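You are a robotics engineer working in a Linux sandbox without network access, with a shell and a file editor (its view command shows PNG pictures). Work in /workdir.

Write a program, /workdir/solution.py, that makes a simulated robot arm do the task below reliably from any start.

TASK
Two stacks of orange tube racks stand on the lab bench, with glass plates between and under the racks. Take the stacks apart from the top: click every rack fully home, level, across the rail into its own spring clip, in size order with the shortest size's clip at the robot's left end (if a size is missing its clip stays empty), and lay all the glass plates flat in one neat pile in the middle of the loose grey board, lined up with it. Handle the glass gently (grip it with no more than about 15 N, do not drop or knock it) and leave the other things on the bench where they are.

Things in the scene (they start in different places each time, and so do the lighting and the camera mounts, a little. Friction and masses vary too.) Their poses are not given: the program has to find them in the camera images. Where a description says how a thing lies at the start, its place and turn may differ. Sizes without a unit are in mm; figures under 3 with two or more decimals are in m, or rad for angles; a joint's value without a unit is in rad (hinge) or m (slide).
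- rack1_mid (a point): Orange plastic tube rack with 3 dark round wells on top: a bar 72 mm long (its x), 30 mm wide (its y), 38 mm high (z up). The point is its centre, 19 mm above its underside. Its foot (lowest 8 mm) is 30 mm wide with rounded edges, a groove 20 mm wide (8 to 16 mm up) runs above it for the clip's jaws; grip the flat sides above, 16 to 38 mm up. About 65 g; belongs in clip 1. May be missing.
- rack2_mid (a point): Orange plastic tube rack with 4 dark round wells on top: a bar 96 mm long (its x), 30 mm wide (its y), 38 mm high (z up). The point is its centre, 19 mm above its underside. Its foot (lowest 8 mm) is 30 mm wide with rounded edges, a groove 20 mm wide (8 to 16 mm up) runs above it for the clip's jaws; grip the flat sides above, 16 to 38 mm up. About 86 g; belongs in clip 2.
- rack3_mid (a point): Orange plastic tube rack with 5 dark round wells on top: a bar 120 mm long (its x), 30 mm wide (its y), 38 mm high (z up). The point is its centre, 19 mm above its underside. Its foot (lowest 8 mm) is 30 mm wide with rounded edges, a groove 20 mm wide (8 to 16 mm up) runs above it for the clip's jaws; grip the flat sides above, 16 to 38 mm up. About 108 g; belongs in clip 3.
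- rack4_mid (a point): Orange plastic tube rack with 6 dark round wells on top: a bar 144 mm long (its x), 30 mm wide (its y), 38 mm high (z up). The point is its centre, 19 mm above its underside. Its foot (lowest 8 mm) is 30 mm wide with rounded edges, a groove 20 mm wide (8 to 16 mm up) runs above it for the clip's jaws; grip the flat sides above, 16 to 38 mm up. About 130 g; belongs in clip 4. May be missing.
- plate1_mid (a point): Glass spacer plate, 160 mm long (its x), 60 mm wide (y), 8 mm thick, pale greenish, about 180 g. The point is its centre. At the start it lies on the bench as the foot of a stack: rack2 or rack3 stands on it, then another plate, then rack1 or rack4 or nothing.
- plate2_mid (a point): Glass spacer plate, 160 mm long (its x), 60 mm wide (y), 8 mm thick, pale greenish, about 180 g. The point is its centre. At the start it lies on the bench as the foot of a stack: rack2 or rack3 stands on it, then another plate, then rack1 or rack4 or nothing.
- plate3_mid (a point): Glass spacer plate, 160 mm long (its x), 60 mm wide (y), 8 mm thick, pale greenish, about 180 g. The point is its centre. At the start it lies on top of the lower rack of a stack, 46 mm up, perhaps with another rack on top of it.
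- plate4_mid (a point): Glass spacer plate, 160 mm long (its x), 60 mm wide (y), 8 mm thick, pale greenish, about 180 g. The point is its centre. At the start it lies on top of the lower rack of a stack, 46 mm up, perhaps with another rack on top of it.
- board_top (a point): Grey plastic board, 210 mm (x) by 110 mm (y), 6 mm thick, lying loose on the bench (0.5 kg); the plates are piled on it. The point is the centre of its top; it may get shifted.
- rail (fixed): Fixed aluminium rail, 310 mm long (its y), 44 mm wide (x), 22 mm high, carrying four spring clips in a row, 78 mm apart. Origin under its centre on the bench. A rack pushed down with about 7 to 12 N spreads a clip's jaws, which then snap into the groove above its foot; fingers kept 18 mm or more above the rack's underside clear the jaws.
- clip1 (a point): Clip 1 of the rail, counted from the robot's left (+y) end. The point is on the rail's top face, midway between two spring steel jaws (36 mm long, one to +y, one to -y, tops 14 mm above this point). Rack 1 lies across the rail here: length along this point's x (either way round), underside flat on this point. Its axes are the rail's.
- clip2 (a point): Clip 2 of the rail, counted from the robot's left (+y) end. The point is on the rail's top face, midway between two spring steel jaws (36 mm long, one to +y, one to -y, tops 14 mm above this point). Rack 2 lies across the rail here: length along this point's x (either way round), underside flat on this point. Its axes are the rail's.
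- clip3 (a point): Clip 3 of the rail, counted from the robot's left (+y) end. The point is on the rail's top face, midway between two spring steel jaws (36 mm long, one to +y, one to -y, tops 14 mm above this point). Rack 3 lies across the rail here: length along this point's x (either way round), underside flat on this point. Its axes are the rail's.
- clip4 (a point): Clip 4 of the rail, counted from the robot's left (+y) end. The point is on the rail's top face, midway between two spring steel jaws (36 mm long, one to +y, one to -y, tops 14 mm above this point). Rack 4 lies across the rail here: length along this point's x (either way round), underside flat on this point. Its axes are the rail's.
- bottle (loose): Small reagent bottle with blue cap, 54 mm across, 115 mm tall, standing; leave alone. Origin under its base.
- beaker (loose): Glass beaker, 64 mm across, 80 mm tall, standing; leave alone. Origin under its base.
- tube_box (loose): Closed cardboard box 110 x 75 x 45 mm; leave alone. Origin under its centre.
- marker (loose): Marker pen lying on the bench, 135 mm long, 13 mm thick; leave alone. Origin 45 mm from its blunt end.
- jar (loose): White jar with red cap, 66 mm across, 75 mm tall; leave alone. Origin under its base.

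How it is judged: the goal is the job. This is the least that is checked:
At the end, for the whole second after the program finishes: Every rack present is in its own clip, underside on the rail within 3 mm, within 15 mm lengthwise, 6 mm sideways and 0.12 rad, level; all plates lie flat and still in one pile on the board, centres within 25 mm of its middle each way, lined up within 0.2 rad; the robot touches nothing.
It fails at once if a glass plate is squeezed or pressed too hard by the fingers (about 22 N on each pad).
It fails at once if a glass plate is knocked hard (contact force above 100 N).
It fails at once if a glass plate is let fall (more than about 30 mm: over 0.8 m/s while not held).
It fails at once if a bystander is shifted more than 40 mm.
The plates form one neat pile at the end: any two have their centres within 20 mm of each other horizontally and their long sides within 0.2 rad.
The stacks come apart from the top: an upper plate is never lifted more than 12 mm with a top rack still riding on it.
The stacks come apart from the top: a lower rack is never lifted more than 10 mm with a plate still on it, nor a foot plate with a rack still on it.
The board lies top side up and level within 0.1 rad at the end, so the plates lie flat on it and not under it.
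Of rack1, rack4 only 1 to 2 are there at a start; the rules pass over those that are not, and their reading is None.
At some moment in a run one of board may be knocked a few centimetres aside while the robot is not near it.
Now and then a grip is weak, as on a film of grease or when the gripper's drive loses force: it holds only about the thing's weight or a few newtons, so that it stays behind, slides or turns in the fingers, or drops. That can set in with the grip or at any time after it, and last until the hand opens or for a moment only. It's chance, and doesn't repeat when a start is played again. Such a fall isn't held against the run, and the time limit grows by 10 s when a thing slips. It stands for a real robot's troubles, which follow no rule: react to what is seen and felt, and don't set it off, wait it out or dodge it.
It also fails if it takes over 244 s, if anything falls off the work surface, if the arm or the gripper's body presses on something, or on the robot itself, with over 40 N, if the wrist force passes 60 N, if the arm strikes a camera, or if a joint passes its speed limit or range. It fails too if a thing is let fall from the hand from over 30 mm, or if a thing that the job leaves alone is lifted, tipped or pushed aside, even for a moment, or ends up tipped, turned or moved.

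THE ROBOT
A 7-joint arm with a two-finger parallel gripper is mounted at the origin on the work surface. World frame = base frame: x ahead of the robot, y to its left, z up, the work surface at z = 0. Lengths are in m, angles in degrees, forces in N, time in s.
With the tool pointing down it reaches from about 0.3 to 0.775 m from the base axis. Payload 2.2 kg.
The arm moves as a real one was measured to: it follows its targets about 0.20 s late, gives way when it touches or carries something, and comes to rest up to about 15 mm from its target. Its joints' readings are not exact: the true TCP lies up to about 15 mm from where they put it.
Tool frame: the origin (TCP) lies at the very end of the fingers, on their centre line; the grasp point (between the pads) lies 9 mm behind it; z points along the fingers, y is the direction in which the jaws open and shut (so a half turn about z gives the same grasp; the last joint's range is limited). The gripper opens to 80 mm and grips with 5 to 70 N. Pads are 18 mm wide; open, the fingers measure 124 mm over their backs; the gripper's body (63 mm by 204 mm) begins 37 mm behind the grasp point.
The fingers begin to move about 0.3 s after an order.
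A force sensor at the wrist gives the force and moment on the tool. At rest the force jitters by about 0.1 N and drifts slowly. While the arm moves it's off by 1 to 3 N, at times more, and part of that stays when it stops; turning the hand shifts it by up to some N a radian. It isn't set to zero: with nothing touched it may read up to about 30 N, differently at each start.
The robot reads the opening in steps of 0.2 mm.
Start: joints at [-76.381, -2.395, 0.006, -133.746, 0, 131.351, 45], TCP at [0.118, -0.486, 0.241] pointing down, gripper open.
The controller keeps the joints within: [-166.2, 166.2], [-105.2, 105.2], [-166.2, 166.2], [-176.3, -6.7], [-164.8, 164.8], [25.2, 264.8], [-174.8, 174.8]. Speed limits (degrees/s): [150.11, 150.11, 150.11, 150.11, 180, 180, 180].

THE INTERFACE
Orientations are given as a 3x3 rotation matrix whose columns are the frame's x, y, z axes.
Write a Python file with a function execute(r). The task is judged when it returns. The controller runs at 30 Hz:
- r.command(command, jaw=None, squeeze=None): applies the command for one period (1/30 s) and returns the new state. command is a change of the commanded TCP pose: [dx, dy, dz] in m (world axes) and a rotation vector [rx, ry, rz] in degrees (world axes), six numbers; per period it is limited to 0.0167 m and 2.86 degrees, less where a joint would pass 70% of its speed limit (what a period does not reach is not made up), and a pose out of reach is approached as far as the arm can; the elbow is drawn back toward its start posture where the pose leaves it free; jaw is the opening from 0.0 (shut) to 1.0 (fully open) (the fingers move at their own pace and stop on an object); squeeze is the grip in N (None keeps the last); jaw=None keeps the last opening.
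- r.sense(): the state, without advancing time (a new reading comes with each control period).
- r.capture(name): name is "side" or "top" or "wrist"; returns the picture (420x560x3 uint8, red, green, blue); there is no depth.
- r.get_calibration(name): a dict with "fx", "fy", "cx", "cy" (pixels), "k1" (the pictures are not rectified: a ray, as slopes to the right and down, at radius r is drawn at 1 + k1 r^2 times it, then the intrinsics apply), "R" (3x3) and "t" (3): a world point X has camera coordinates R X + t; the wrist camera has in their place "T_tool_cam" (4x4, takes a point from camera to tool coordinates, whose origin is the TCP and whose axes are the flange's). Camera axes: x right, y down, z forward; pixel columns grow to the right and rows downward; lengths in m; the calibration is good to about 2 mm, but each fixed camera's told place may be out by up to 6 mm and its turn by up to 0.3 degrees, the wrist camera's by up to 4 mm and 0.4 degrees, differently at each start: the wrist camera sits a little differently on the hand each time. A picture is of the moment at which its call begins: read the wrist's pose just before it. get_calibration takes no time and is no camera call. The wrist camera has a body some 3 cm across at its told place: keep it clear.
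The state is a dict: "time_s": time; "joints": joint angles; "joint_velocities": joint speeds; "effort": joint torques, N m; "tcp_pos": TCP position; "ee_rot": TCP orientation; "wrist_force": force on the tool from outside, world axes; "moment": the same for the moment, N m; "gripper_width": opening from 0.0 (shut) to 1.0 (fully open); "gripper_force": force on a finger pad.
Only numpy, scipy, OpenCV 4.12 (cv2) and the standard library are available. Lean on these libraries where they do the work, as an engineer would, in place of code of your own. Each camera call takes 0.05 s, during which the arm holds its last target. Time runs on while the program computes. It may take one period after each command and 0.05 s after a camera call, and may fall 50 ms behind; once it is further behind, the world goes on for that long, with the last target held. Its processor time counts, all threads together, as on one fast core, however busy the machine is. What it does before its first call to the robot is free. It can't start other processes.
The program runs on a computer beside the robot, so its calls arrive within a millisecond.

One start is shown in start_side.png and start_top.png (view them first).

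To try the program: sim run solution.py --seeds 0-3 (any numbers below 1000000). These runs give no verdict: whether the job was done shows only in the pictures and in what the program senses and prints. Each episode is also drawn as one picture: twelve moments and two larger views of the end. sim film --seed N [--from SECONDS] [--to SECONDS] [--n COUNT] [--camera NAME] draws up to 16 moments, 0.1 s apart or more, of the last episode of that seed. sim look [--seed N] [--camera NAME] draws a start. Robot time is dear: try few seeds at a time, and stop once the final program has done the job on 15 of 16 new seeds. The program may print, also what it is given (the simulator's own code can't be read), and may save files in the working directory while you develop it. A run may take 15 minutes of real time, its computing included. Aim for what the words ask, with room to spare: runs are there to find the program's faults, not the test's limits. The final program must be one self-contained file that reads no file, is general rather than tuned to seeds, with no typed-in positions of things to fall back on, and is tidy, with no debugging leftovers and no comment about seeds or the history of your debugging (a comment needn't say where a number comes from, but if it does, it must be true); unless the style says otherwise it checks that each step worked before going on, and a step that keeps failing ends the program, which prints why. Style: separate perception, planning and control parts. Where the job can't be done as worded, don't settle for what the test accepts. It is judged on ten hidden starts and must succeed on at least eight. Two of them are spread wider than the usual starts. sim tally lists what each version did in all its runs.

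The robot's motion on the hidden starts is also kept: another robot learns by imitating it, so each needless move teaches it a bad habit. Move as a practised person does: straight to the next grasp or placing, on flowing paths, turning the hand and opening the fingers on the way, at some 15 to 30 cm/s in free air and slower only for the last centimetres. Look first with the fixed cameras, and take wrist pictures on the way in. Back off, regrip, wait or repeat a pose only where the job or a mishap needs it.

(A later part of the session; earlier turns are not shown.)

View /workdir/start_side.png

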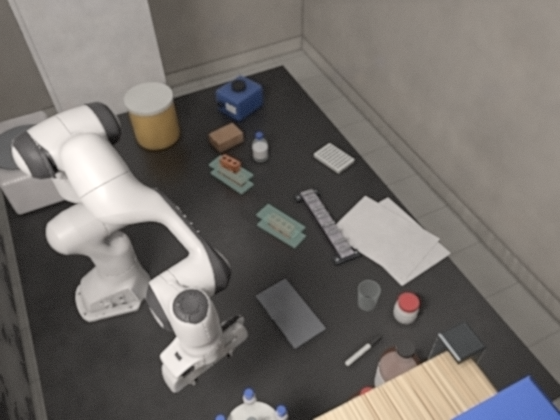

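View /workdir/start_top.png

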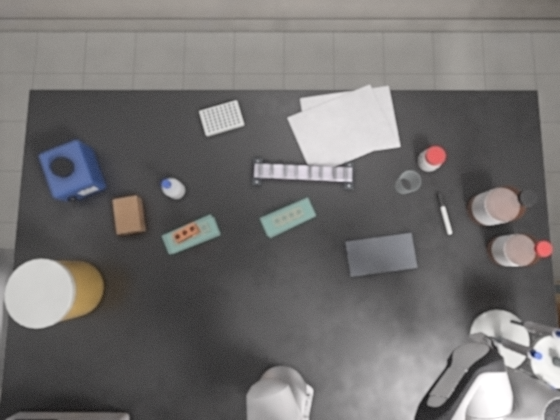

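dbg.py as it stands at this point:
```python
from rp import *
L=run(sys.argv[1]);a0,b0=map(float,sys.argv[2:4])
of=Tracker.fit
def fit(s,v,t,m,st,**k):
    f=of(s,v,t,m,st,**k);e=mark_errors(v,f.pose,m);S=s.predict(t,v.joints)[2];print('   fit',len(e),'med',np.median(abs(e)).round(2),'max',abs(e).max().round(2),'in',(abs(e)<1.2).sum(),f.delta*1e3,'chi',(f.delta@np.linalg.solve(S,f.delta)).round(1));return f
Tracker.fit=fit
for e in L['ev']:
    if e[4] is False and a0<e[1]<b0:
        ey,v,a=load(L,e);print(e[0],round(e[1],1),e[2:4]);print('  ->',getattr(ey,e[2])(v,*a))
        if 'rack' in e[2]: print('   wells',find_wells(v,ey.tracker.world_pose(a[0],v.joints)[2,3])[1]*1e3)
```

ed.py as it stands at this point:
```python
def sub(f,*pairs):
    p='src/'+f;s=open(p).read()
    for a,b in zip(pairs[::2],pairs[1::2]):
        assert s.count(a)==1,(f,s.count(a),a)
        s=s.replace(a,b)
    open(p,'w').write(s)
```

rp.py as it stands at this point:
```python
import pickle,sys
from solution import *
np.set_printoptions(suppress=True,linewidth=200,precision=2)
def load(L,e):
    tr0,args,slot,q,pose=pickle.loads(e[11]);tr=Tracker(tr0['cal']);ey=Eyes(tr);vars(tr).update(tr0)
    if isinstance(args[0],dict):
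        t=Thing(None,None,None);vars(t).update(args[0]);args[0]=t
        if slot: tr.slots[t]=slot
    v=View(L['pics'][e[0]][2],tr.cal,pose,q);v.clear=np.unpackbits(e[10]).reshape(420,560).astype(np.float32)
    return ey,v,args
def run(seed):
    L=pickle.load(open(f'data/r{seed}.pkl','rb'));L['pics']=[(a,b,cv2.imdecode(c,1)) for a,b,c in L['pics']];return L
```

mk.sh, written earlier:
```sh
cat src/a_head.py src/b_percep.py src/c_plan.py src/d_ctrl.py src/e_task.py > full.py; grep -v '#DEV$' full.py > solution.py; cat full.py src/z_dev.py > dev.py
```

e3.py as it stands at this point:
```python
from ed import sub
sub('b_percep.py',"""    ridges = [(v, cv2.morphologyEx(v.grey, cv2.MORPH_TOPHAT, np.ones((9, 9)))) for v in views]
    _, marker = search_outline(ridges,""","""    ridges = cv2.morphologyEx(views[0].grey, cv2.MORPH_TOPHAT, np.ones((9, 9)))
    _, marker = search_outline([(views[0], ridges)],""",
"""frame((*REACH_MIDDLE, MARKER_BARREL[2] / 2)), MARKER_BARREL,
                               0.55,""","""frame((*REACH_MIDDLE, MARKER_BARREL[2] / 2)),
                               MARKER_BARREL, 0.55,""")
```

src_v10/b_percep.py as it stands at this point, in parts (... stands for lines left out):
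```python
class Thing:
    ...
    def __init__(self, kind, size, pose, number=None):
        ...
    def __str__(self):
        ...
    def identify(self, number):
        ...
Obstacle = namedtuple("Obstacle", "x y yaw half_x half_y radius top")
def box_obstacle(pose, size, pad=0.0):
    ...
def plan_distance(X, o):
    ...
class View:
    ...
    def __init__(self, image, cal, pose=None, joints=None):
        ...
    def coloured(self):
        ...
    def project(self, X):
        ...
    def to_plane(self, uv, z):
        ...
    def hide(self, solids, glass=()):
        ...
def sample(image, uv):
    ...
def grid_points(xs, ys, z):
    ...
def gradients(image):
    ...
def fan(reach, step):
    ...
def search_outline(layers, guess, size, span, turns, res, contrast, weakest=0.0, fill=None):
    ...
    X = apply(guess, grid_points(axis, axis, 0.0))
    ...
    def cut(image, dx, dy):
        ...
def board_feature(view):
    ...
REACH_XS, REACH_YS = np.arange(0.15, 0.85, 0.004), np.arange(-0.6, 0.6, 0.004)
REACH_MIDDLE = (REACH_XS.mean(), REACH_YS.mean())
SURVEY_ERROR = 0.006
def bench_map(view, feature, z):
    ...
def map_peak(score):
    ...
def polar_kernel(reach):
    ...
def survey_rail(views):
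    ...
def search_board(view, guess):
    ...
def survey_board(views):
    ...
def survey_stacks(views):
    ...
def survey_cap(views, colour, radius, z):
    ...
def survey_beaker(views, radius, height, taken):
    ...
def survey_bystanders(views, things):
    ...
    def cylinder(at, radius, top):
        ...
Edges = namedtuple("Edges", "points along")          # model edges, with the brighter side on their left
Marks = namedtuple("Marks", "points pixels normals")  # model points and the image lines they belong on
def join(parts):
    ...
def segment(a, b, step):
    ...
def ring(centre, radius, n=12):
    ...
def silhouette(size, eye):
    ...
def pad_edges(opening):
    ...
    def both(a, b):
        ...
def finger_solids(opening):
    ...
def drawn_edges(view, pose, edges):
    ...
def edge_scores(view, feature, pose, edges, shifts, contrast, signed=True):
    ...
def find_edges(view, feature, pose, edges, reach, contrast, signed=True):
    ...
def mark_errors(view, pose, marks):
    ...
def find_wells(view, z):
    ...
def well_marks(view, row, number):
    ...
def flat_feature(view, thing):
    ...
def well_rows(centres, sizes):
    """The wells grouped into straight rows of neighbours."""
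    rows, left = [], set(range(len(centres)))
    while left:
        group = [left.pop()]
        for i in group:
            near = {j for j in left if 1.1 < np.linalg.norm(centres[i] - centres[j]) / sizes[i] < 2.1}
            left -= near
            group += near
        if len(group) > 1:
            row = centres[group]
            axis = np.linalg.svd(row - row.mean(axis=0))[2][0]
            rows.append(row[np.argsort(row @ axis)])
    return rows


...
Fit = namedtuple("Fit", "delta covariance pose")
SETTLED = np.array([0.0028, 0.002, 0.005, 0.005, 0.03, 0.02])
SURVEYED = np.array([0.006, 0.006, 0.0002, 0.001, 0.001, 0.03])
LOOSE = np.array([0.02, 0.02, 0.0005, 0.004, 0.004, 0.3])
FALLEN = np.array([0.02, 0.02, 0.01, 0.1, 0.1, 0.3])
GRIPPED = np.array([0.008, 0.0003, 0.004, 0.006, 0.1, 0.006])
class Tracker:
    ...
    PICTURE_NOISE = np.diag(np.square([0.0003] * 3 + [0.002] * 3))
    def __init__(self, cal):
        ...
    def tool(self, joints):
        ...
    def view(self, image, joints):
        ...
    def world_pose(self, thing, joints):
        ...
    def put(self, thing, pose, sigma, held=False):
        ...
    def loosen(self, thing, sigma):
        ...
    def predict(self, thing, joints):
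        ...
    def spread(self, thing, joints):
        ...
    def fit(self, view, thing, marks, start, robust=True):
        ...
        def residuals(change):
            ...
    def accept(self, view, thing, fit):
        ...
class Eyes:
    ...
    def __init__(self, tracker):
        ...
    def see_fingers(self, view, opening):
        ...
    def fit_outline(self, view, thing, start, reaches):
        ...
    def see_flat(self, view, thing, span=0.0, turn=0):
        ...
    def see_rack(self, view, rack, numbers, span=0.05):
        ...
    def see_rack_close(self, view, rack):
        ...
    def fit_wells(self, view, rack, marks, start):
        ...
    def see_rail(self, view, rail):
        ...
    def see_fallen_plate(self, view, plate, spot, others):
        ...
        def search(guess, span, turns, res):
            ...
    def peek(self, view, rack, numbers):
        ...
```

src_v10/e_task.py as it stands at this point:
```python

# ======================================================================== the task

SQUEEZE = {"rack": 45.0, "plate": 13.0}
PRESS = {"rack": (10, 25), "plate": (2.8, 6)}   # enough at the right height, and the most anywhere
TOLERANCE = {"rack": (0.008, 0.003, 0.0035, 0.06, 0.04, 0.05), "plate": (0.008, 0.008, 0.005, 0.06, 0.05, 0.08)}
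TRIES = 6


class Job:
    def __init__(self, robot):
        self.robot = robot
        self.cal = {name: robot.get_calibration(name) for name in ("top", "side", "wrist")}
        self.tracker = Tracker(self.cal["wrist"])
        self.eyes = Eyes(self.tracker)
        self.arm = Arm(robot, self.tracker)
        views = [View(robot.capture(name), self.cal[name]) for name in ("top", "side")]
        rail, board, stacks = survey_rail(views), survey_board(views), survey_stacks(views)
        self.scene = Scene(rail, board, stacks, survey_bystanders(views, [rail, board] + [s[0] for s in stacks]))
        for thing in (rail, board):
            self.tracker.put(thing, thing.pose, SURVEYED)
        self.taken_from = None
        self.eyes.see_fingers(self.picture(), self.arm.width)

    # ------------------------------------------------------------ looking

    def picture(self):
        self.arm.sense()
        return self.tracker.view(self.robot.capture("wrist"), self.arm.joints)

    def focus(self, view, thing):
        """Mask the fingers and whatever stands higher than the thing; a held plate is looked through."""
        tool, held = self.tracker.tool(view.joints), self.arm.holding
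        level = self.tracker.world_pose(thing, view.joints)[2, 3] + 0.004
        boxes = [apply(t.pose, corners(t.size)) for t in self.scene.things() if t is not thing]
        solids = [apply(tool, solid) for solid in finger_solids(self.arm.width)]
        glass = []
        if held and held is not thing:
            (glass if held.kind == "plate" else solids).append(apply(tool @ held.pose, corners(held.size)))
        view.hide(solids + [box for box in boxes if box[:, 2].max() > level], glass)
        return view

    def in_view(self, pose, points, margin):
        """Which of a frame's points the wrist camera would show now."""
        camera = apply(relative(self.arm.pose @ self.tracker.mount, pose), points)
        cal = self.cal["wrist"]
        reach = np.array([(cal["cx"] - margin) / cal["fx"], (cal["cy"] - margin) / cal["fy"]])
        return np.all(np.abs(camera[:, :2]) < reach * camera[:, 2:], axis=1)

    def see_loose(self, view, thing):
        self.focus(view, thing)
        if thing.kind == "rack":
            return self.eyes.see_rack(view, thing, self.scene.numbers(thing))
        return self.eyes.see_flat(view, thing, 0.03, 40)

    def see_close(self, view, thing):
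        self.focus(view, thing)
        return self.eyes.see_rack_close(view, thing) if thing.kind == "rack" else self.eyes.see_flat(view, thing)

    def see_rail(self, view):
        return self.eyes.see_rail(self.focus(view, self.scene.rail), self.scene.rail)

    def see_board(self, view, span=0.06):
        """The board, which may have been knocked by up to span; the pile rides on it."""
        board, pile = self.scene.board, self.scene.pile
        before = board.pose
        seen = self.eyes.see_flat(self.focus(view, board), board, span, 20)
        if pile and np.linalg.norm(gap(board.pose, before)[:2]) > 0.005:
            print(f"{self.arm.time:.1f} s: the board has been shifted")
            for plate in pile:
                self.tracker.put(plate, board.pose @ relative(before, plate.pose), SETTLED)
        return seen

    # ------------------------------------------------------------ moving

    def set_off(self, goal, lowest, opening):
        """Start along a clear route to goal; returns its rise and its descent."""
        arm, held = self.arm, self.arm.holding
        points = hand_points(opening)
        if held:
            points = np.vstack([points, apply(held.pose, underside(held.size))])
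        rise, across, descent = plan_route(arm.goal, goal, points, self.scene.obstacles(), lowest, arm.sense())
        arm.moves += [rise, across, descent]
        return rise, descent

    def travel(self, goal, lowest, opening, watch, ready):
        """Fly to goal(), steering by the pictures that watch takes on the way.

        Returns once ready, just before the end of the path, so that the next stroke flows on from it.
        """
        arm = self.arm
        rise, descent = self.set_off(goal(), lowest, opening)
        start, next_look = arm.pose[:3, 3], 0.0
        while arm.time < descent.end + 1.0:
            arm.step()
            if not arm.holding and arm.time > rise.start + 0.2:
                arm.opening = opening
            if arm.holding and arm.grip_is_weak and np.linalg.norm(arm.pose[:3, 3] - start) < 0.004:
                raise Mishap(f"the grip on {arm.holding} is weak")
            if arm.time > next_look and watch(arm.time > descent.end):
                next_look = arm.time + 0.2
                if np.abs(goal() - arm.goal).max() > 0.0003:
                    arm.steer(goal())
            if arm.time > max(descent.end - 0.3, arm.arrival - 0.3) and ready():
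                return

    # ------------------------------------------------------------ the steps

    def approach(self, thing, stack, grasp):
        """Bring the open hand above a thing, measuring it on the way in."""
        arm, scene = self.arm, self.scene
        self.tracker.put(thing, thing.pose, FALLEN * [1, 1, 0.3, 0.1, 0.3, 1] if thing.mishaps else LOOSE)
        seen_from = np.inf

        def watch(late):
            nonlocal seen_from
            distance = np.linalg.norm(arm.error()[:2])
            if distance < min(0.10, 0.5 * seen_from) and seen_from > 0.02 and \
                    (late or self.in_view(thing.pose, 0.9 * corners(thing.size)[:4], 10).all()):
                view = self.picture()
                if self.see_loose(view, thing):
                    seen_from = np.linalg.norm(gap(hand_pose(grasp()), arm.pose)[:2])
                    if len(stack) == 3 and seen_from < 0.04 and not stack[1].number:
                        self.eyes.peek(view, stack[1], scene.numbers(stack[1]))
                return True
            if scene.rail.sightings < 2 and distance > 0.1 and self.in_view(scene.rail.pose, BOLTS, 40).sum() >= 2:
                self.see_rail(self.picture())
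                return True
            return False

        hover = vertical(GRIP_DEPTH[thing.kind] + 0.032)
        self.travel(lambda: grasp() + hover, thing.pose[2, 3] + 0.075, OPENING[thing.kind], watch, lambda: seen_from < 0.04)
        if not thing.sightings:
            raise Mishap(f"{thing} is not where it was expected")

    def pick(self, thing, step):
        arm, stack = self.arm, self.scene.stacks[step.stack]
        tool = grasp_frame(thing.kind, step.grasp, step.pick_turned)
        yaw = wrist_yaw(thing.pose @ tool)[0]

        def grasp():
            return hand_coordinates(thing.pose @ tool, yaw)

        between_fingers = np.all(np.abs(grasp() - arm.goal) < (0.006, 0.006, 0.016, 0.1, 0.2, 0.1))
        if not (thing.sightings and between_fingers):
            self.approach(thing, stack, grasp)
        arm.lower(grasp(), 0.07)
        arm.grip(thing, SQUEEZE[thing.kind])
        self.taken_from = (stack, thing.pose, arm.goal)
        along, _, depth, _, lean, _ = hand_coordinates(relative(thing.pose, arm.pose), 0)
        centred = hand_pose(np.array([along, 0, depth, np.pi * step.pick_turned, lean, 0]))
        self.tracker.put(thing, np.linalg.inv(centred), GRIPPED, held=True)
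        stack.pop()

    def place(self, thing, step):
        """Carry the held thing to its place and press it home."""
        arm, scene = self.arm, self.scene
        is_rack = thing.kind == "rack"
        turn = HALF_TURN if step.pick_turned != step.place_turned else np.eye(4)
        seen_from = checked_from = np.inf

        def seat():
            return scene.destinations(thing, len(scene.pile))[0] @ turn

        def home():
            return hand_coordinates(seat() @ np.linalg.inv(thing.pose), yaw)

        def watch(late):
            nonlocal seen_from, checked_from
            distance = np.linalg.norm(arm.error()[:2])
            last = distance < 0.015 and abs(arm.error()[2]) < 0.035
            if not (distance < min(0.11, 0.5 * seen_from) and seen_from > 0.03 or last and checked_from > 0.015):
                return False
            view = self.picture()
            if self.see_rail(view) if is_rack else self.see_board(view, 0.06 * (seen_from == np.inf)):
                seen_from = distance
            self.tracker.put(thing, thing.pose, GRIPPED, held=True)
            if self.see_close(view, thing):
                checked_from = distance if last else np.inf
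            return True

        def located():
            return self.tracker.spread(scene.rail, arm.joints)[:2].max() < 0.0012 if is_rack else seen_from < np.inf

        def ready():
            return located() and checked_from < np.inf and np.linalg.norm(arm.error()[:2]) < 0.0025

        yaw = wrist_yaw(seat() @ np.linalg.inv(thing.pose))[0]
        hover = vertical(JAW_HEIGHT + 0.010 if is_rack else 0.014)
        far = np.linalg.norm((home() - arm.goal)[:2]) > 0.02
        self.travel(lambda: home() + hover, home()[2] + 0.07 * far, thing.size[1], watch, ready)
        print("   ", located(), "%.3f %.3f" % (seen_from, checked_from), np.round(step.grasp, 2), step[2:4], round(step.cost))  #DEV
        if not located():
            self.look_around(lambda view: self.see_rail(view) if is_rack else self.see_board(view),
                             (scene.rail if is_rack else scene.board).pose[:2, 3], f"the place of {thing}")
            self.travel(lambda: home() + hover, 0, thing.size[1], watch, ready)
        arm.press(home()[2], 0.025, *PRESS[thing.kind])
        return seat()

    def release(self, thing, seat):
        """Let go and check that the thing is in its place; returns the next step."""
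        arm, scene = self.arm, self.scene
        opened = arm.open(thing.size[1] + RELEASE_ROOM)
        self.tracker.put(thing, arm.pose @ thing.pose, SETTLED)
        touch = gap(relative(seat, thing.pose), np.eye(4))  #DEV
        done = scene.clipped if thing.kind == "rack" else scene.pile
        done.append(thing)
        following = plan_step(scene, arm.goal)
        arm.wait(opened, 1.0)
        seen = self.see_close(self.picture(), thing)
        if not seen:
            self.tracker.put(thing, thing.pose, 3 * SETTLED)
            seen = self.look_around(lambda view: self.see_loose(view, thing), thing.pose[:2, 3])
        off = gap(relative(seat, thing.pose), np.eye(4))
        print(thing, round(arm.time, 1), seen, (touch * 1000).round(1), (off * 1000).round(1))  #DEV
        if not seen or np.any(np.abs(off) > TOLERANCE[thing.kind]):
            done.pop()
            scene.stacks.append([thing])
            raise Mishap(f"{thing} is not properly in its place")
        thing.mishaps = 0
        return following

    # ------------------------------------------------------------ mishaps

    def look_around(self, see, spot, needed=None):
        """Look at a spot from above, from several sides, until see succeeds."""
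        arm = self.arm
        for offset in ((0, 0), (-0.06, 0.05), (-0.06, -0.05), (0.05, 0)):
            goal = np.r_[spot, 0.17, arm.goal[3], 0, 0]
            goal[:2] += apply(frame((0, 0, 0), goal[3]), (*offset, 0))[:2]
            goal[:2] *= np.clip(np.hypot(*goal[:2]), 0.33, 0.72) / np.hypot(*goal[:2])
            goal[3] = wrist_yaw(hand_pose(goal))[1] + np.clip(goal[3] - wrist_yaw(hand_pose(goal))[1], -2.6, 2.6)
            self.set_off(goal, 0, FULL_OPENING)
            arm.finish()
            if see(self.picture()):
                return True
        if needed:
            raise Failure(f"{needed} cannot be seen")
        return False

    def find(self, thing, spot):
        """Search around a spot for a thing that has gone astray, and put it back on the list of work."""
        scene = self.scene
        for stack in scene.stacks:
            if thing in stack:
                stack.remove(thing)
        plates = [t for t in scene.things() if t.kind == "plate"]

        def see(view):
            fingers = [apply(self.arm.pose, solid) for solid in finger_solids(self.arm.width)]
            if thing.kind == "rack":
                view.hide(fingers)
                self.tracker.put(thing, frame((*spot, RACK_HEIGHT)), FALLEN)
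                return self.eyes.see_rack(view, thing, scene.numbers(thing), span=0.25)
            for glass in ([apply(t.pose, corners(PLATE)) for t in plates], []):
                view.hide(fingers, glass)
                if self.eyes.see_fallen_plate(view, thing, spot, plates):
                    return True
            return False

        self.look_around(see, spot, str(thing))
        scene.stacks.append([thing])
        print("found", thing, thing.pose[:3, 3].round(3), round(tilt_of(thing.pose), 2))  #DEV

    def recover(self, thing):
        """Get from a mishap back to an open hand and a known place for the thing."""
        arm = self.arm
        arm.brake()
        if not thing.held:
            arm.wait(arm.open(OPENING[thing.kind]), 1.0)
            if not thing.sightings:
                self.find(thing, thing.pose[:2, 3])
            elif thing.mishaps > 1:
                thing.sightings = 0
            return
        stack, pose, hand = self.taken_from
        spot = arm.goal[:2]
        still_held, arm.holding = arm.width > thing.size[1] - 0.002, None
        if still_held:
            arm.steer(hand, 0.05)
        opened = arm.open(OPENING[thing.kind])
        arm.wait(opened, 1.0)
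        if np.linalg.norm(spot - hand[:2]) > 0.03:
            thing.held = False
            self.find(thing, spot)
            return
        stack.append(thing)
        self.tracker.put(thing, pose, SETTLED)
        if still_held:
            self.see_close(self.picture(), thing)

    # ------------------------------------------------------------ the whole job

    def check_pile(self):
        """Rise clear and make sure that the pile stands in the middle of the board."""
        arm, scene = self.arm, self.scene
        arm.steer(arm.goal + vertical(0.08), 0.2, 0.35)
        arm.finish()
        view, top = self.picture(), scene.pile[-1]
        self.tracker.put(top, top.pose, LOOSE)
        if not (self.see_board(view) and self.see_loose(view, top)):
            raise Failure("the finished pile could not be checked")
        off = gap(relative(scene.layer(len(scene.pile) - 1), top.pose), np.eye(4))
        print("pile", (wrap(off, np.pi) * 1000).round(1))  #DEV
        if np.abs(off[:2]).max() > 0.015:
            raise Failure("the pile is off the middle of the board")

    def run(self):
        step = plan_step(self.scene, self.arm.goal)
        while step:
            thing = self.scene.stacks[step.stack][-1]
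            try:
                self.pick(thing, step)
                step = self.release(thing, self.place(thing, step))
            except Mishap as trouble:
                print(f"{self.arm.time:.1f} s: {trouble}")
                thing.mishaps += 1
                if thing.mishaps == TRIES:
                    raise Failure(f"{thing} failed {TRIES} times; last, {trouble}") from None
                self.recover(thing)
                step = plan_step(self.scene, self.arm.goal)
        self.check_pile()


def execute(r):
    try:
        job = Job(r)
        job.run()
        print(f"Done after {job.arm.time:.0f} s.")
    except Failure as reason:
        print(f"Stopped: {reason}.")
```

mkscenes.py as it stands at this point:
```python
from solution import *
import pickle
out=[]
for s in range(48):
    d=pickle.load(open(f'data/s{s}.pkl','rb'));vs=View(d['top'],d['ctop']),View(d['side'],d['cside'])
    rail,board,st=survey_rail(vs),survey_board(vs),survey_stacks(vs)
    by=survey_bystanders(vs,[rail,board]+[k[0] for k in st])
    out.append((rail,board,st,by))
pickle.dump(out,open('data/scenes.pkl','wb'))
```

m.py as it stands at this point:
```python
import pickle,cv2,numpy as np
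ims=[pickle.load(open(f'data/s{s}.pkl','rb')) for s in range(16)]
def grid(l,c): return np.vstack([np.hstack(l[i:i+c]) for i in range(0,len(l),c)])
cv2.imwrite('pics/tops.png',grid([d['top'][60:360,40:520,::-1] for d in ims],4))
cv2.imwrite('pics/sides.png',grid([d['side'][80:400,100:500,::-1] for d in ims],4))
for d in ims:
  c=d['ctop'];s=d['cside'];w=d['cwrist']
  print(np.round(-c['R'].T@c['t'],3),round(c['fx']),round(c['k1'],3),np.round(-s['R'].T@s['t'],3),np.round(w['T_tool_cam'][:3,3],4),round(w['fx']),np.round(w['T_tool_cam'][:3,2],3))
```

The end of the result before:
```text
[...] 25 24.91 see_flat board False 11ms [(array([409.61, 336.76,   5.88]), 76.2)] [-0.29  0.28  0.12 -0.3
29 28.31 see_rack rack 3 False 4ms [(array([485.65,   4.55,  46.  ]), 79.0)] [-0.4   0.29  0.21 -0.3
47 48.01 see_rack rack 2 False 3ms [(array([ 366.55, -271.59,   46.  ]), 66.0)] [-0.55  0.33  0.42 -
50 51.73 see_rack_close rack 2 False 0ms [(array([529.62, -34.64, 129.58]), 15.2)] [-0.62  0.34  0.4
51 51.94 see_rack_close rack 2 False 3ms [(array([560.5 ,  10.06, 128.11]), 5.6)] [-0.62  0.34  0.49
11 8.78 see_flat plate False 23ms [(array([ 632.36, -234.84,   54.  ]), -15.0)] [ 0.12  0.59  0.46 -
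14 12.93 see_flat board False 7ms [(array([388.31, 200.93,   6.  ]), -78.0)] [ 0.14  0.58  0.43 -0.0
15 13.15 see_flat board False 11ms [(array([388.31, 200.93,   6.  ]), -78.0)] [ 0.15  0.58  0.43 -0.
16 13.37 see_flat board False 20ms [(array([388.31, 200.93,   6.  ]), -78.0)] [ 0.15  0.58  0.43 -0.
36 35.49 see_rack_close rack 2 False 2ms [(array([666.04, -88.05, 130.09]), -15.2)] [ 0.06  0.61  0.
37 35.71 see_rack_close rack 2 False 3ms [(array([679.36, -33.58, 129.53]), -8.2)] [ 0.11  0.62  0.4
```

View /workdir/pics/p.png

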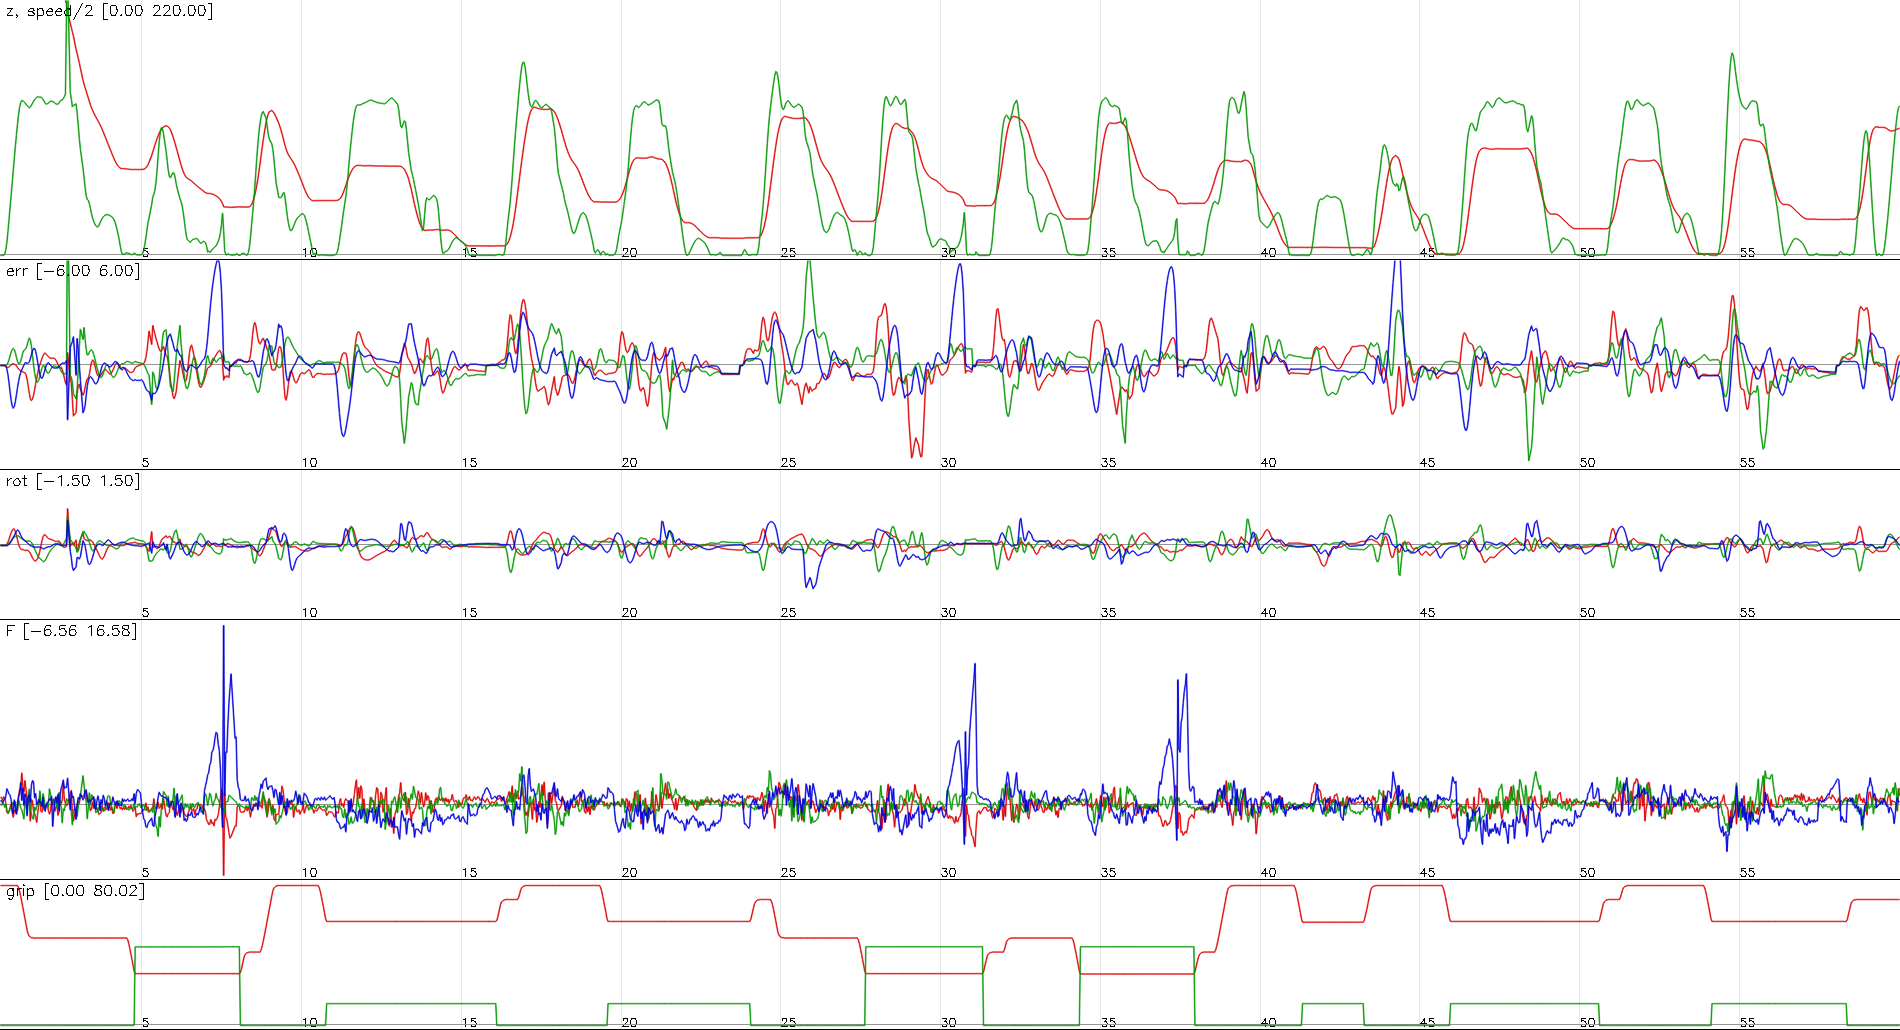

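```bash
cd /workdir && sed -i 's/v=View(L\[.pics.\]\[e\[0\]\]\[2\],tr.cal,pose,q)/v=View(L["pics"][e[0]][2],tr.cal,pose,q,np.radians(L["pics"][e[0]][0]["joint_velocities"]))/' rp.py && python3 an.py 6 f && cp pics/i.png pics/i6.png && python3 an.py 33 f; python3 dbg.py 6 12 37; python3 dbg.py 33 15 53
```

View /workdir/pics/i6.png

View /workdir/pics/i.png

```text
6 pictures
10 pictures
14 12.9 ('see_flat', 'board')
  -> False
15 13.2 ('see_flat', 'board')
  -> False
16 13.4 ('see_flat', 'board')
   fit 25 med 0.05 max 0.28 in 25 [ 0.75 15.26  0.02  0.25  0.18  6.19] chi 0.5
   fit 27 med 0.06 max 1.96 in 26 [ 0.95 15.25  0.07  0.76  2.47  6.85] chi 0.6
   fit 24 med 0.04 max 0.31 in 24 [ 0.63 15.31  0.04  0.47  0.45  5.  ] chi 0.5
  -> False
36 35.5 ('see_rack_close', 'rack 2')
  -> False
   wells [15.97  9.02 16.14  8.96  8.62  9.1   8.94 15.89  8.89  9.02  9.    8.83]
37 35.7 ('see_rack_close', 'rack 2')
  -> False
   wells [15.92  8.6  16.13 15.89  9.08  8.92  9.03  9.13  8.97  9.05  8.88]
16 15.3 ('see_flat', 'board')
   fit 33 med 0.36 max 2.41 in 25 [  1.51 -50.3   -0.71  -0.01   1.96  36.49] chi 6.7
   fit 38 med 0.5 max 3.08 in 29 [  1.63 -50.22  -0.64  -0.63   1.3   33.97] chi 6.5
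   fit 38 med 0.45 max 1.83 in 31 [  1.79 -50.22  -0.53  -0.25   1.2   35.51] chi 6.3
  -> False
18 16.1 ('see_flat', 'board')
   fit 59 med 0.15 max 2.64 in 52 [ 0.25  0.35  0.22 -0.87  2.06  2.17] chi 1.2
   fit 59 med 0.14 max 3.08 in 56 [ 0.16  0.36  0.22 -1.11  1.02  3.04] chi 1.3
   fit 56 med 0.1 max 2.15 in 55 [ 0.15  0.34  0.2  -1.02  0.99  3.12] chi 1.2
  -> False
19 16.3 ('see_flat', 'board')
   fit 55 med 0.3 max 1.3 in 54 [ 0.37  0.54 -0.11  0.05  3.59  1.28] chi 2.1
   fit 58 med 0.28 max 2.94 in 56 [ 0.36  0.55 -0.13  0.09  3.56  0.99] chi 2.1
   fit 59 med 0.21 max 1.23 in 58 [ 0.34  0.55 -0.12  0.    3.32  1.29] chi 2.0
  -> False
25 24.9 ('see_flat', 'board')
   fit 31 med 0.41 max 1.73 in 27 [-0.22 -0.1  -0.51  1.54  2.34  0.87] chi 1.6
   fit 38 med 0.5 max 3.32 in 31 [-0.13 -0.09 -0.53  0.76  1.75  0.82] chi 1.4
   fit 52 med 0.29 max 1.5 in 47 [-0.23 -0.13 -0.49  1.64  2.35  0.86] chi 1.6
  -> False
29 28.3 ('see_rack', 'rack 3')
  -> False
   wells [14.79 15.26 15.89 15.68]
47 48.0 ('see_rack', 'rack 2')
  -> False
   wells [14.35 14.35]
50 51.7 ('see_rack_close', 'rack 2')
  -> False
   wells [16.48 16.69 16.07  8.19  8.08  8.13]
51 51.9 ('see_rack_close', 'rack 2')
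  -> False
   wells [16.46 16.66  8.07  8.63 16.01  8.49  8.24  8.4 ]
```

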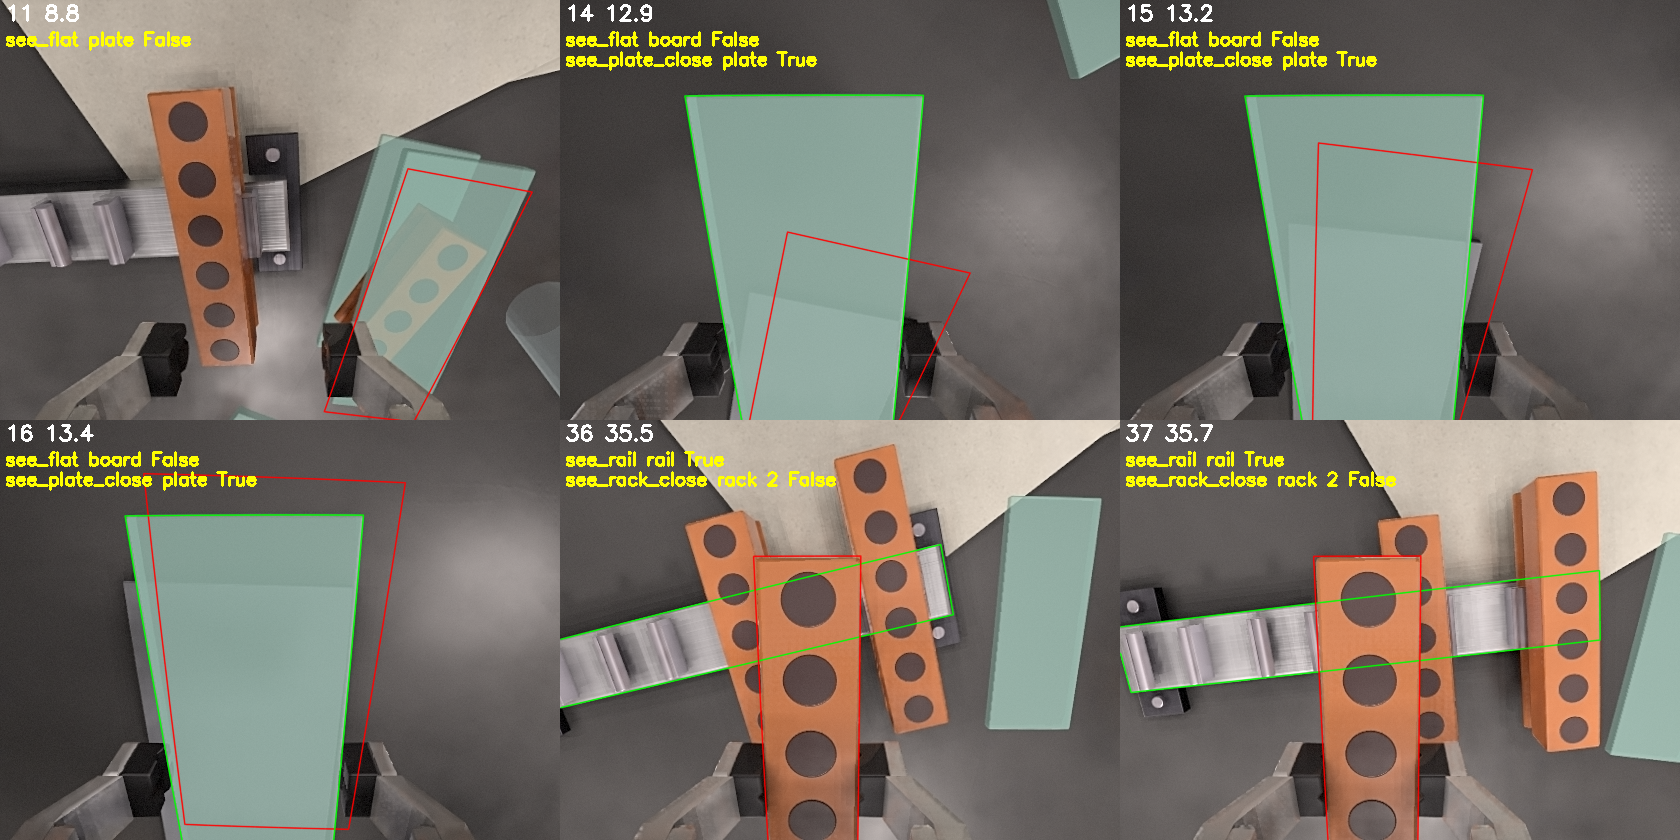

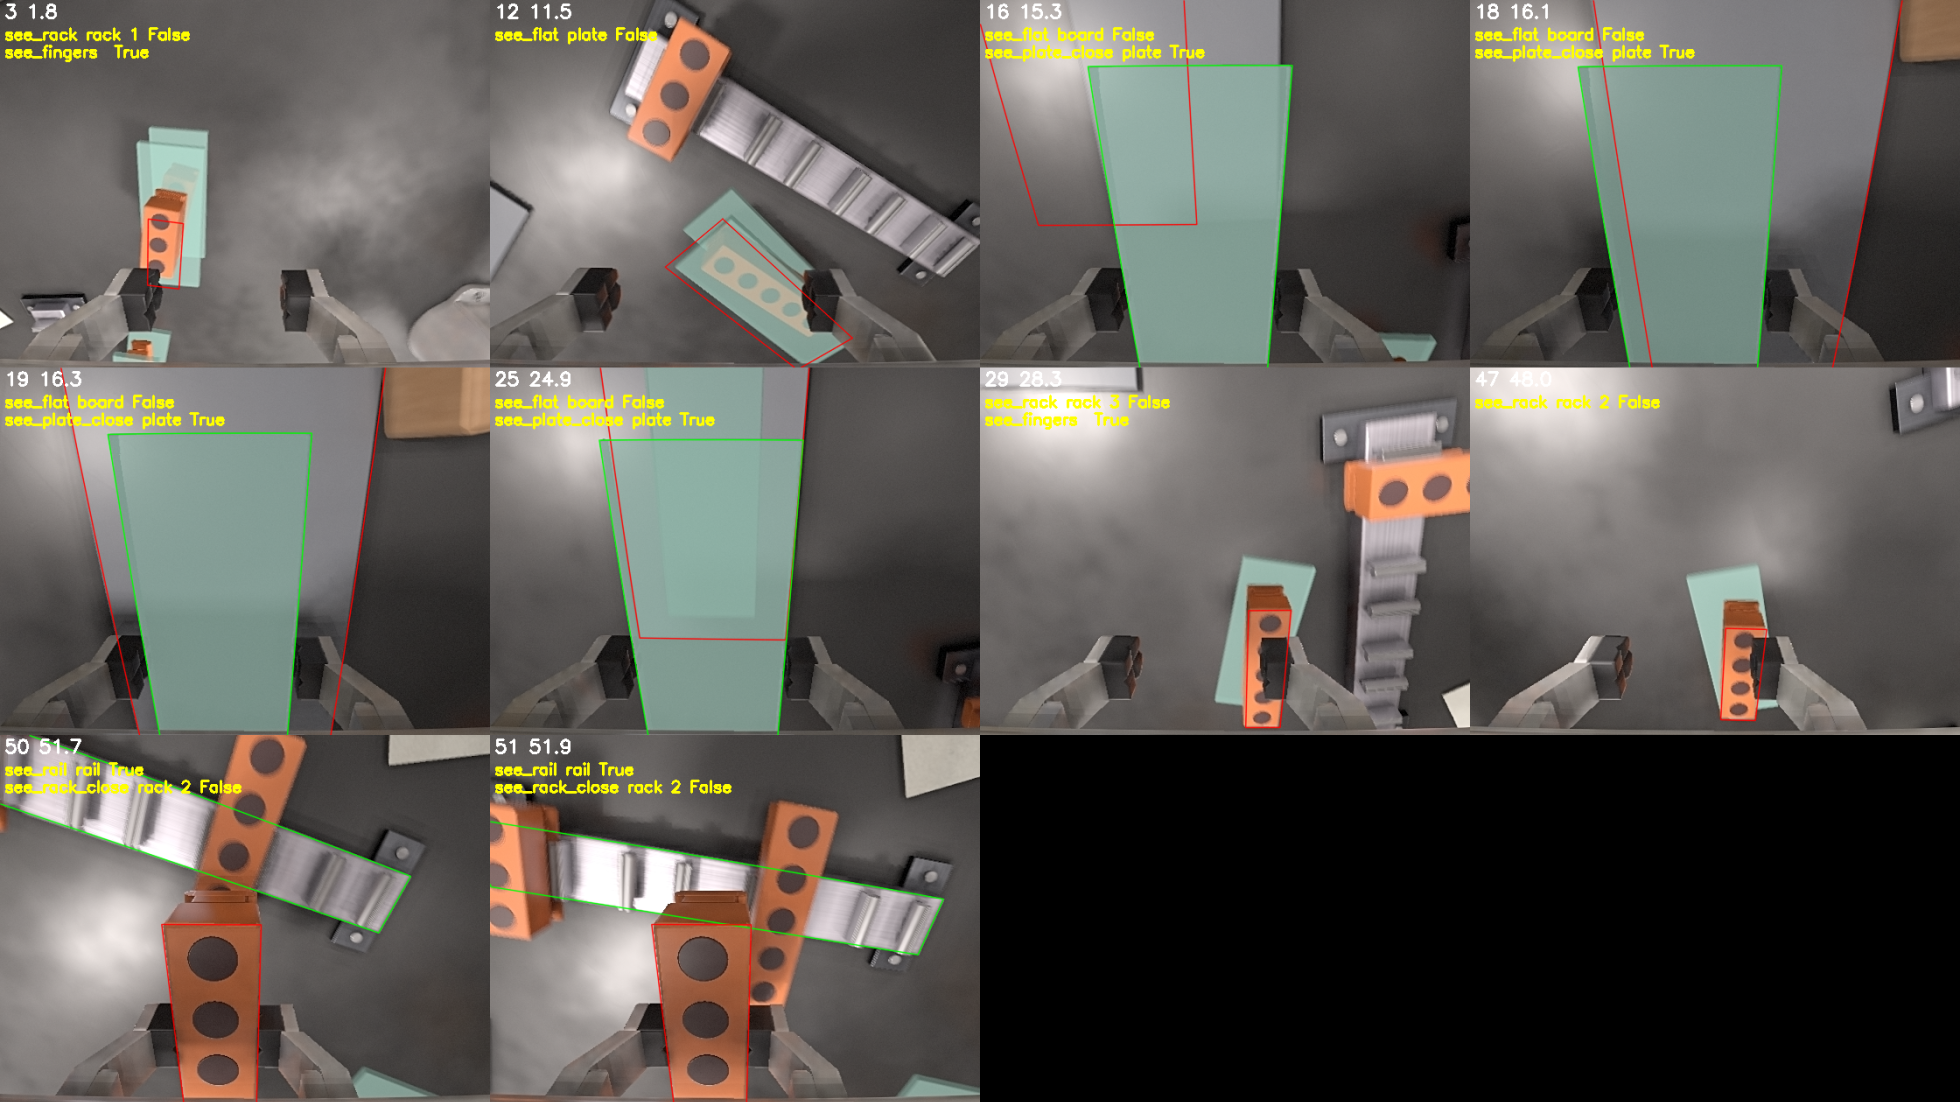

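```bash
cd /workdir && cat > e5.py <<'E'
from ed import sub
sub('b_percep.py',"near = {j for j in left if 1.1 < np.linalg.norm(centres[i] - centres[j]) / sizes[i] < 2.1}",
"near = {j for j in left if 1.1 < np.linalg.norm(centres[i] - centres[j]) / sizes[i] < 2.1\n                    and 0.8 < sizes[j] / sizes[i] < 1.25}")
sub('e_task.py','''        """The board, which may have been knocked by up to span; the pile rides on it."""
        board, pile = self.scene.board, self.scene.pile
        before = board.pose
        seen = self.eyes.see_flat(self.focus(view, board), board, span, 20)
        if pile and np.linalg.norm(gap(board.pose, before)[:2]) > 0.005:
            print(f"{self.arm.time:.1f} s: the board has been shifted")
            for plate in pile:
                self.tracker.put(plate, board.pose @ relative(before, plate.pose), SETTLED)
        return seen
''','''        """The board, which may have been knocked by up to span."""
        board, before = self.scene.board, self.scene.board.pose
        seen = self.eyes.see_flat(self.focus(view, board), board, span, 20)
        self.follow_board(before)
        return seen

    def glance_at_board(self):
        """Learn from the top camera whether the board has been knocked aside, unless the arm hides it."""
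        board, before = self.scene.board, self.scene.board.pose
        score, pose = search_board(View(self.robot.capture("top"), self.cal["top"]), before)
        if score > 0.55 and np.linalg.norm(gap(pose, before)[:2]) > 2.5 * SURVEY_ERROR:
            self.tracker.put(board, frame((*pose[:2, 3], BOARD[2]), yaw_of(pose)), SURVEYED)
            self.follow_board(before)

    def follow_board(self, before):
        """The pile rides along when the board moves."""
        board = self.scene.board
        if board.sightings != 1 and np.linalg.norm(gap(board.pose, before)[:2]) > 0.005:
            print(f"{self.arm.time:.1f} s: the board has been shifted")
        if np.linalg.norm(gap(board.pose, before)[:2]) > 0.005:
            for plate in self.scene.pile:
                self.tracker.put(plate, board.pose @ relative(before, plate.pose), SETTLED)
'''.replace('''        if board.sightings != 1 and np.linalg.norm(gap(board.pose, before)[:2]) > 0.005:
            print(f"{self.arm.time:.1f} s: the board has been shifted")
        if np.linalg.norm(gap(board.pose, before)[:2]) > 0.005:
''','''        shift = np.linalg.norm(gap(board.pose, before)[:2])
        if shift > 2.5 * SURVEY_ERROR:
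            print(f"{self.arm.time:.1f} s: the board has been knocked {shift * 1000:.0f} mm aside")
        if shift > 0.003:
'''),
"""        yaw = wrist_yaw(seat() @ np.linalg.inv(thing.pose))[0]
""","""        if not is_rack:
            self.glance_at_board()
        yaw = wrist_yaw(seat() @ np.linalg.inv(thing.pose))[0]
""")
E
python3 e5.py; sh mk.sh; python3 - <<'E'
from rp import *
print(np.sort([round(search_board(View(d['top'],d['ctop']),sc[1].pose)[0],2) for sc,d in zip(pickle.load(open('data/scenes.pkl','rb')),(pickle.load(open(f'data/s{s}.pkl','rb')) for s in range(48)))]))
for s in (0,1,2,6,8,33):
    L=run(s);p=[e[6][0][1] for e in L['ev'] if e[3]=='board'][-1];sc,q=search_board(View(L['end_top'],L['cal']['top']),p);print(s,round(sc,2),gap(q,p)*1e3)
L=run(6)
for s in L['steps'][::2]:
    if 21.8<s[0]<24.6: print(round(s[0],2),round(s[2][2,3]*1e3,1),round(s[1][2]*1e3,1),s[3]['wrist_force'][2].round(1),round(s[3]['gripper_width']*80),round(s[3]['gripper_force'],1))
E
```

```text
[0.93 0.95 0.96 0.96 0.96 0.96 0.96 0.96 0.97 0.97 0.97 0.97 0.97 0.97 0.97 0.97 0.97 0.97 0.97 0.97 0.97 0.97 0.97 0.97 0.97 0.97 0.97 0.97 0.97 0.97 0.97 0.97 0.97 0.97 0.97 0.97 0.97 0.97 0.98
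 0.98 0.98 0.98 0.98 0.98 0.98 0.98 0.98 0.98]
0 0.58 [ -8.84   1.69   0.01   0.07  -0.04 104.72]
1 0.97 [-6.25  8.83 -0.04  0.    0.    0.  ]
2 0.98 [ 8.8  -1.89 -0.    0.    0.    0.  ]
6 0.98 [-4.59 -7.14  0.    0.    0.    0.  ]
8 0.97 [-2.52  3.41 -0.    0.    0.    0.  ]
33 0.96 [-5.26  4.17 -0.   -0.01  0.03 34.91]
21.81 36.4 37.2 0.2 59 12.5
21.88 32.1 33.5 0.4 59 12.5
21.94 29.6 31.2 0.1 59 12.5
22.01 28.8 30.3 -0.3 59 12.5
22.07 28.9 29.9 0.1 59 12.5
22.14 28.6 29.0 0.5 59 12.5
22.21 27.9 27.6 0.8 59 12.5
22.27 26.6 25.9 0.7 59 12.5
22.34 24.8 24.3 0.5 59 12.5
22.41 22.8 22.6 -0.2 59 12.5
22.48 20.9 20.9 -0.1 59 12.5
22.54 19.1 19.3 0.3 59 12.5
22.61 17.6 17.6 0.0 59 12.5
22.68 16.3 16.4 -0.5 59 12.5
22.74 15.7 15.8 -0.5 59 12.5
22.81 15.7 15.7 0.1 59 12.5
22.88 15.6 15.7 0.4 59 12.5
22.94 15.6 15.7 0.2 59 12.5
23.01 15.6 15.7 0.2 59 12.5
23.07 15.4 15.7 0.4 59 12.5
23.14 15.2 15.7 1.8 59 12.5
23.21 15.2 15.7 2.8 59 12.5
23.27 15.2 15.7 2.6 59 12.5
23.34 15.2 15.7 2.3 59 12.5
23.41 15.2 15.7 2.7 59 12.5
23.48 15.2 15.7 2.8 59 12.5
23.54 15.2 15.7 2.6 59 12.5
23.61 15.2 15.7 2.8 59 12.5
23.68 15.2 15.7 2.8 59 12.5
23.74 15.2 15.2 2.6 59 12.5
23.81 15.2 15.2 1.4 59 12.5
23.88 15.5 15.2 0.1 59 12.5
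23.94 15.6 15.2 -0.1 59 12.5
24.01 15.6 15.2 -0.1 59 12.5
24.12 15.6 15.2 2.4 67 0.0
24.19 15.6 15.2 2.4 71 0.0
24.26 15.6 15.2 1.9 72 0.0
24.32 16.5 16.1 1.7 72 0.0
24.39 19.6 19.4 1.8 72 0.0
24.46 25.4 25.8 0.5 72 0.0
24.52 34.4 35.4 1.1 72 0.0
24.59 46.7 47.6 2.2 72 0.0
```

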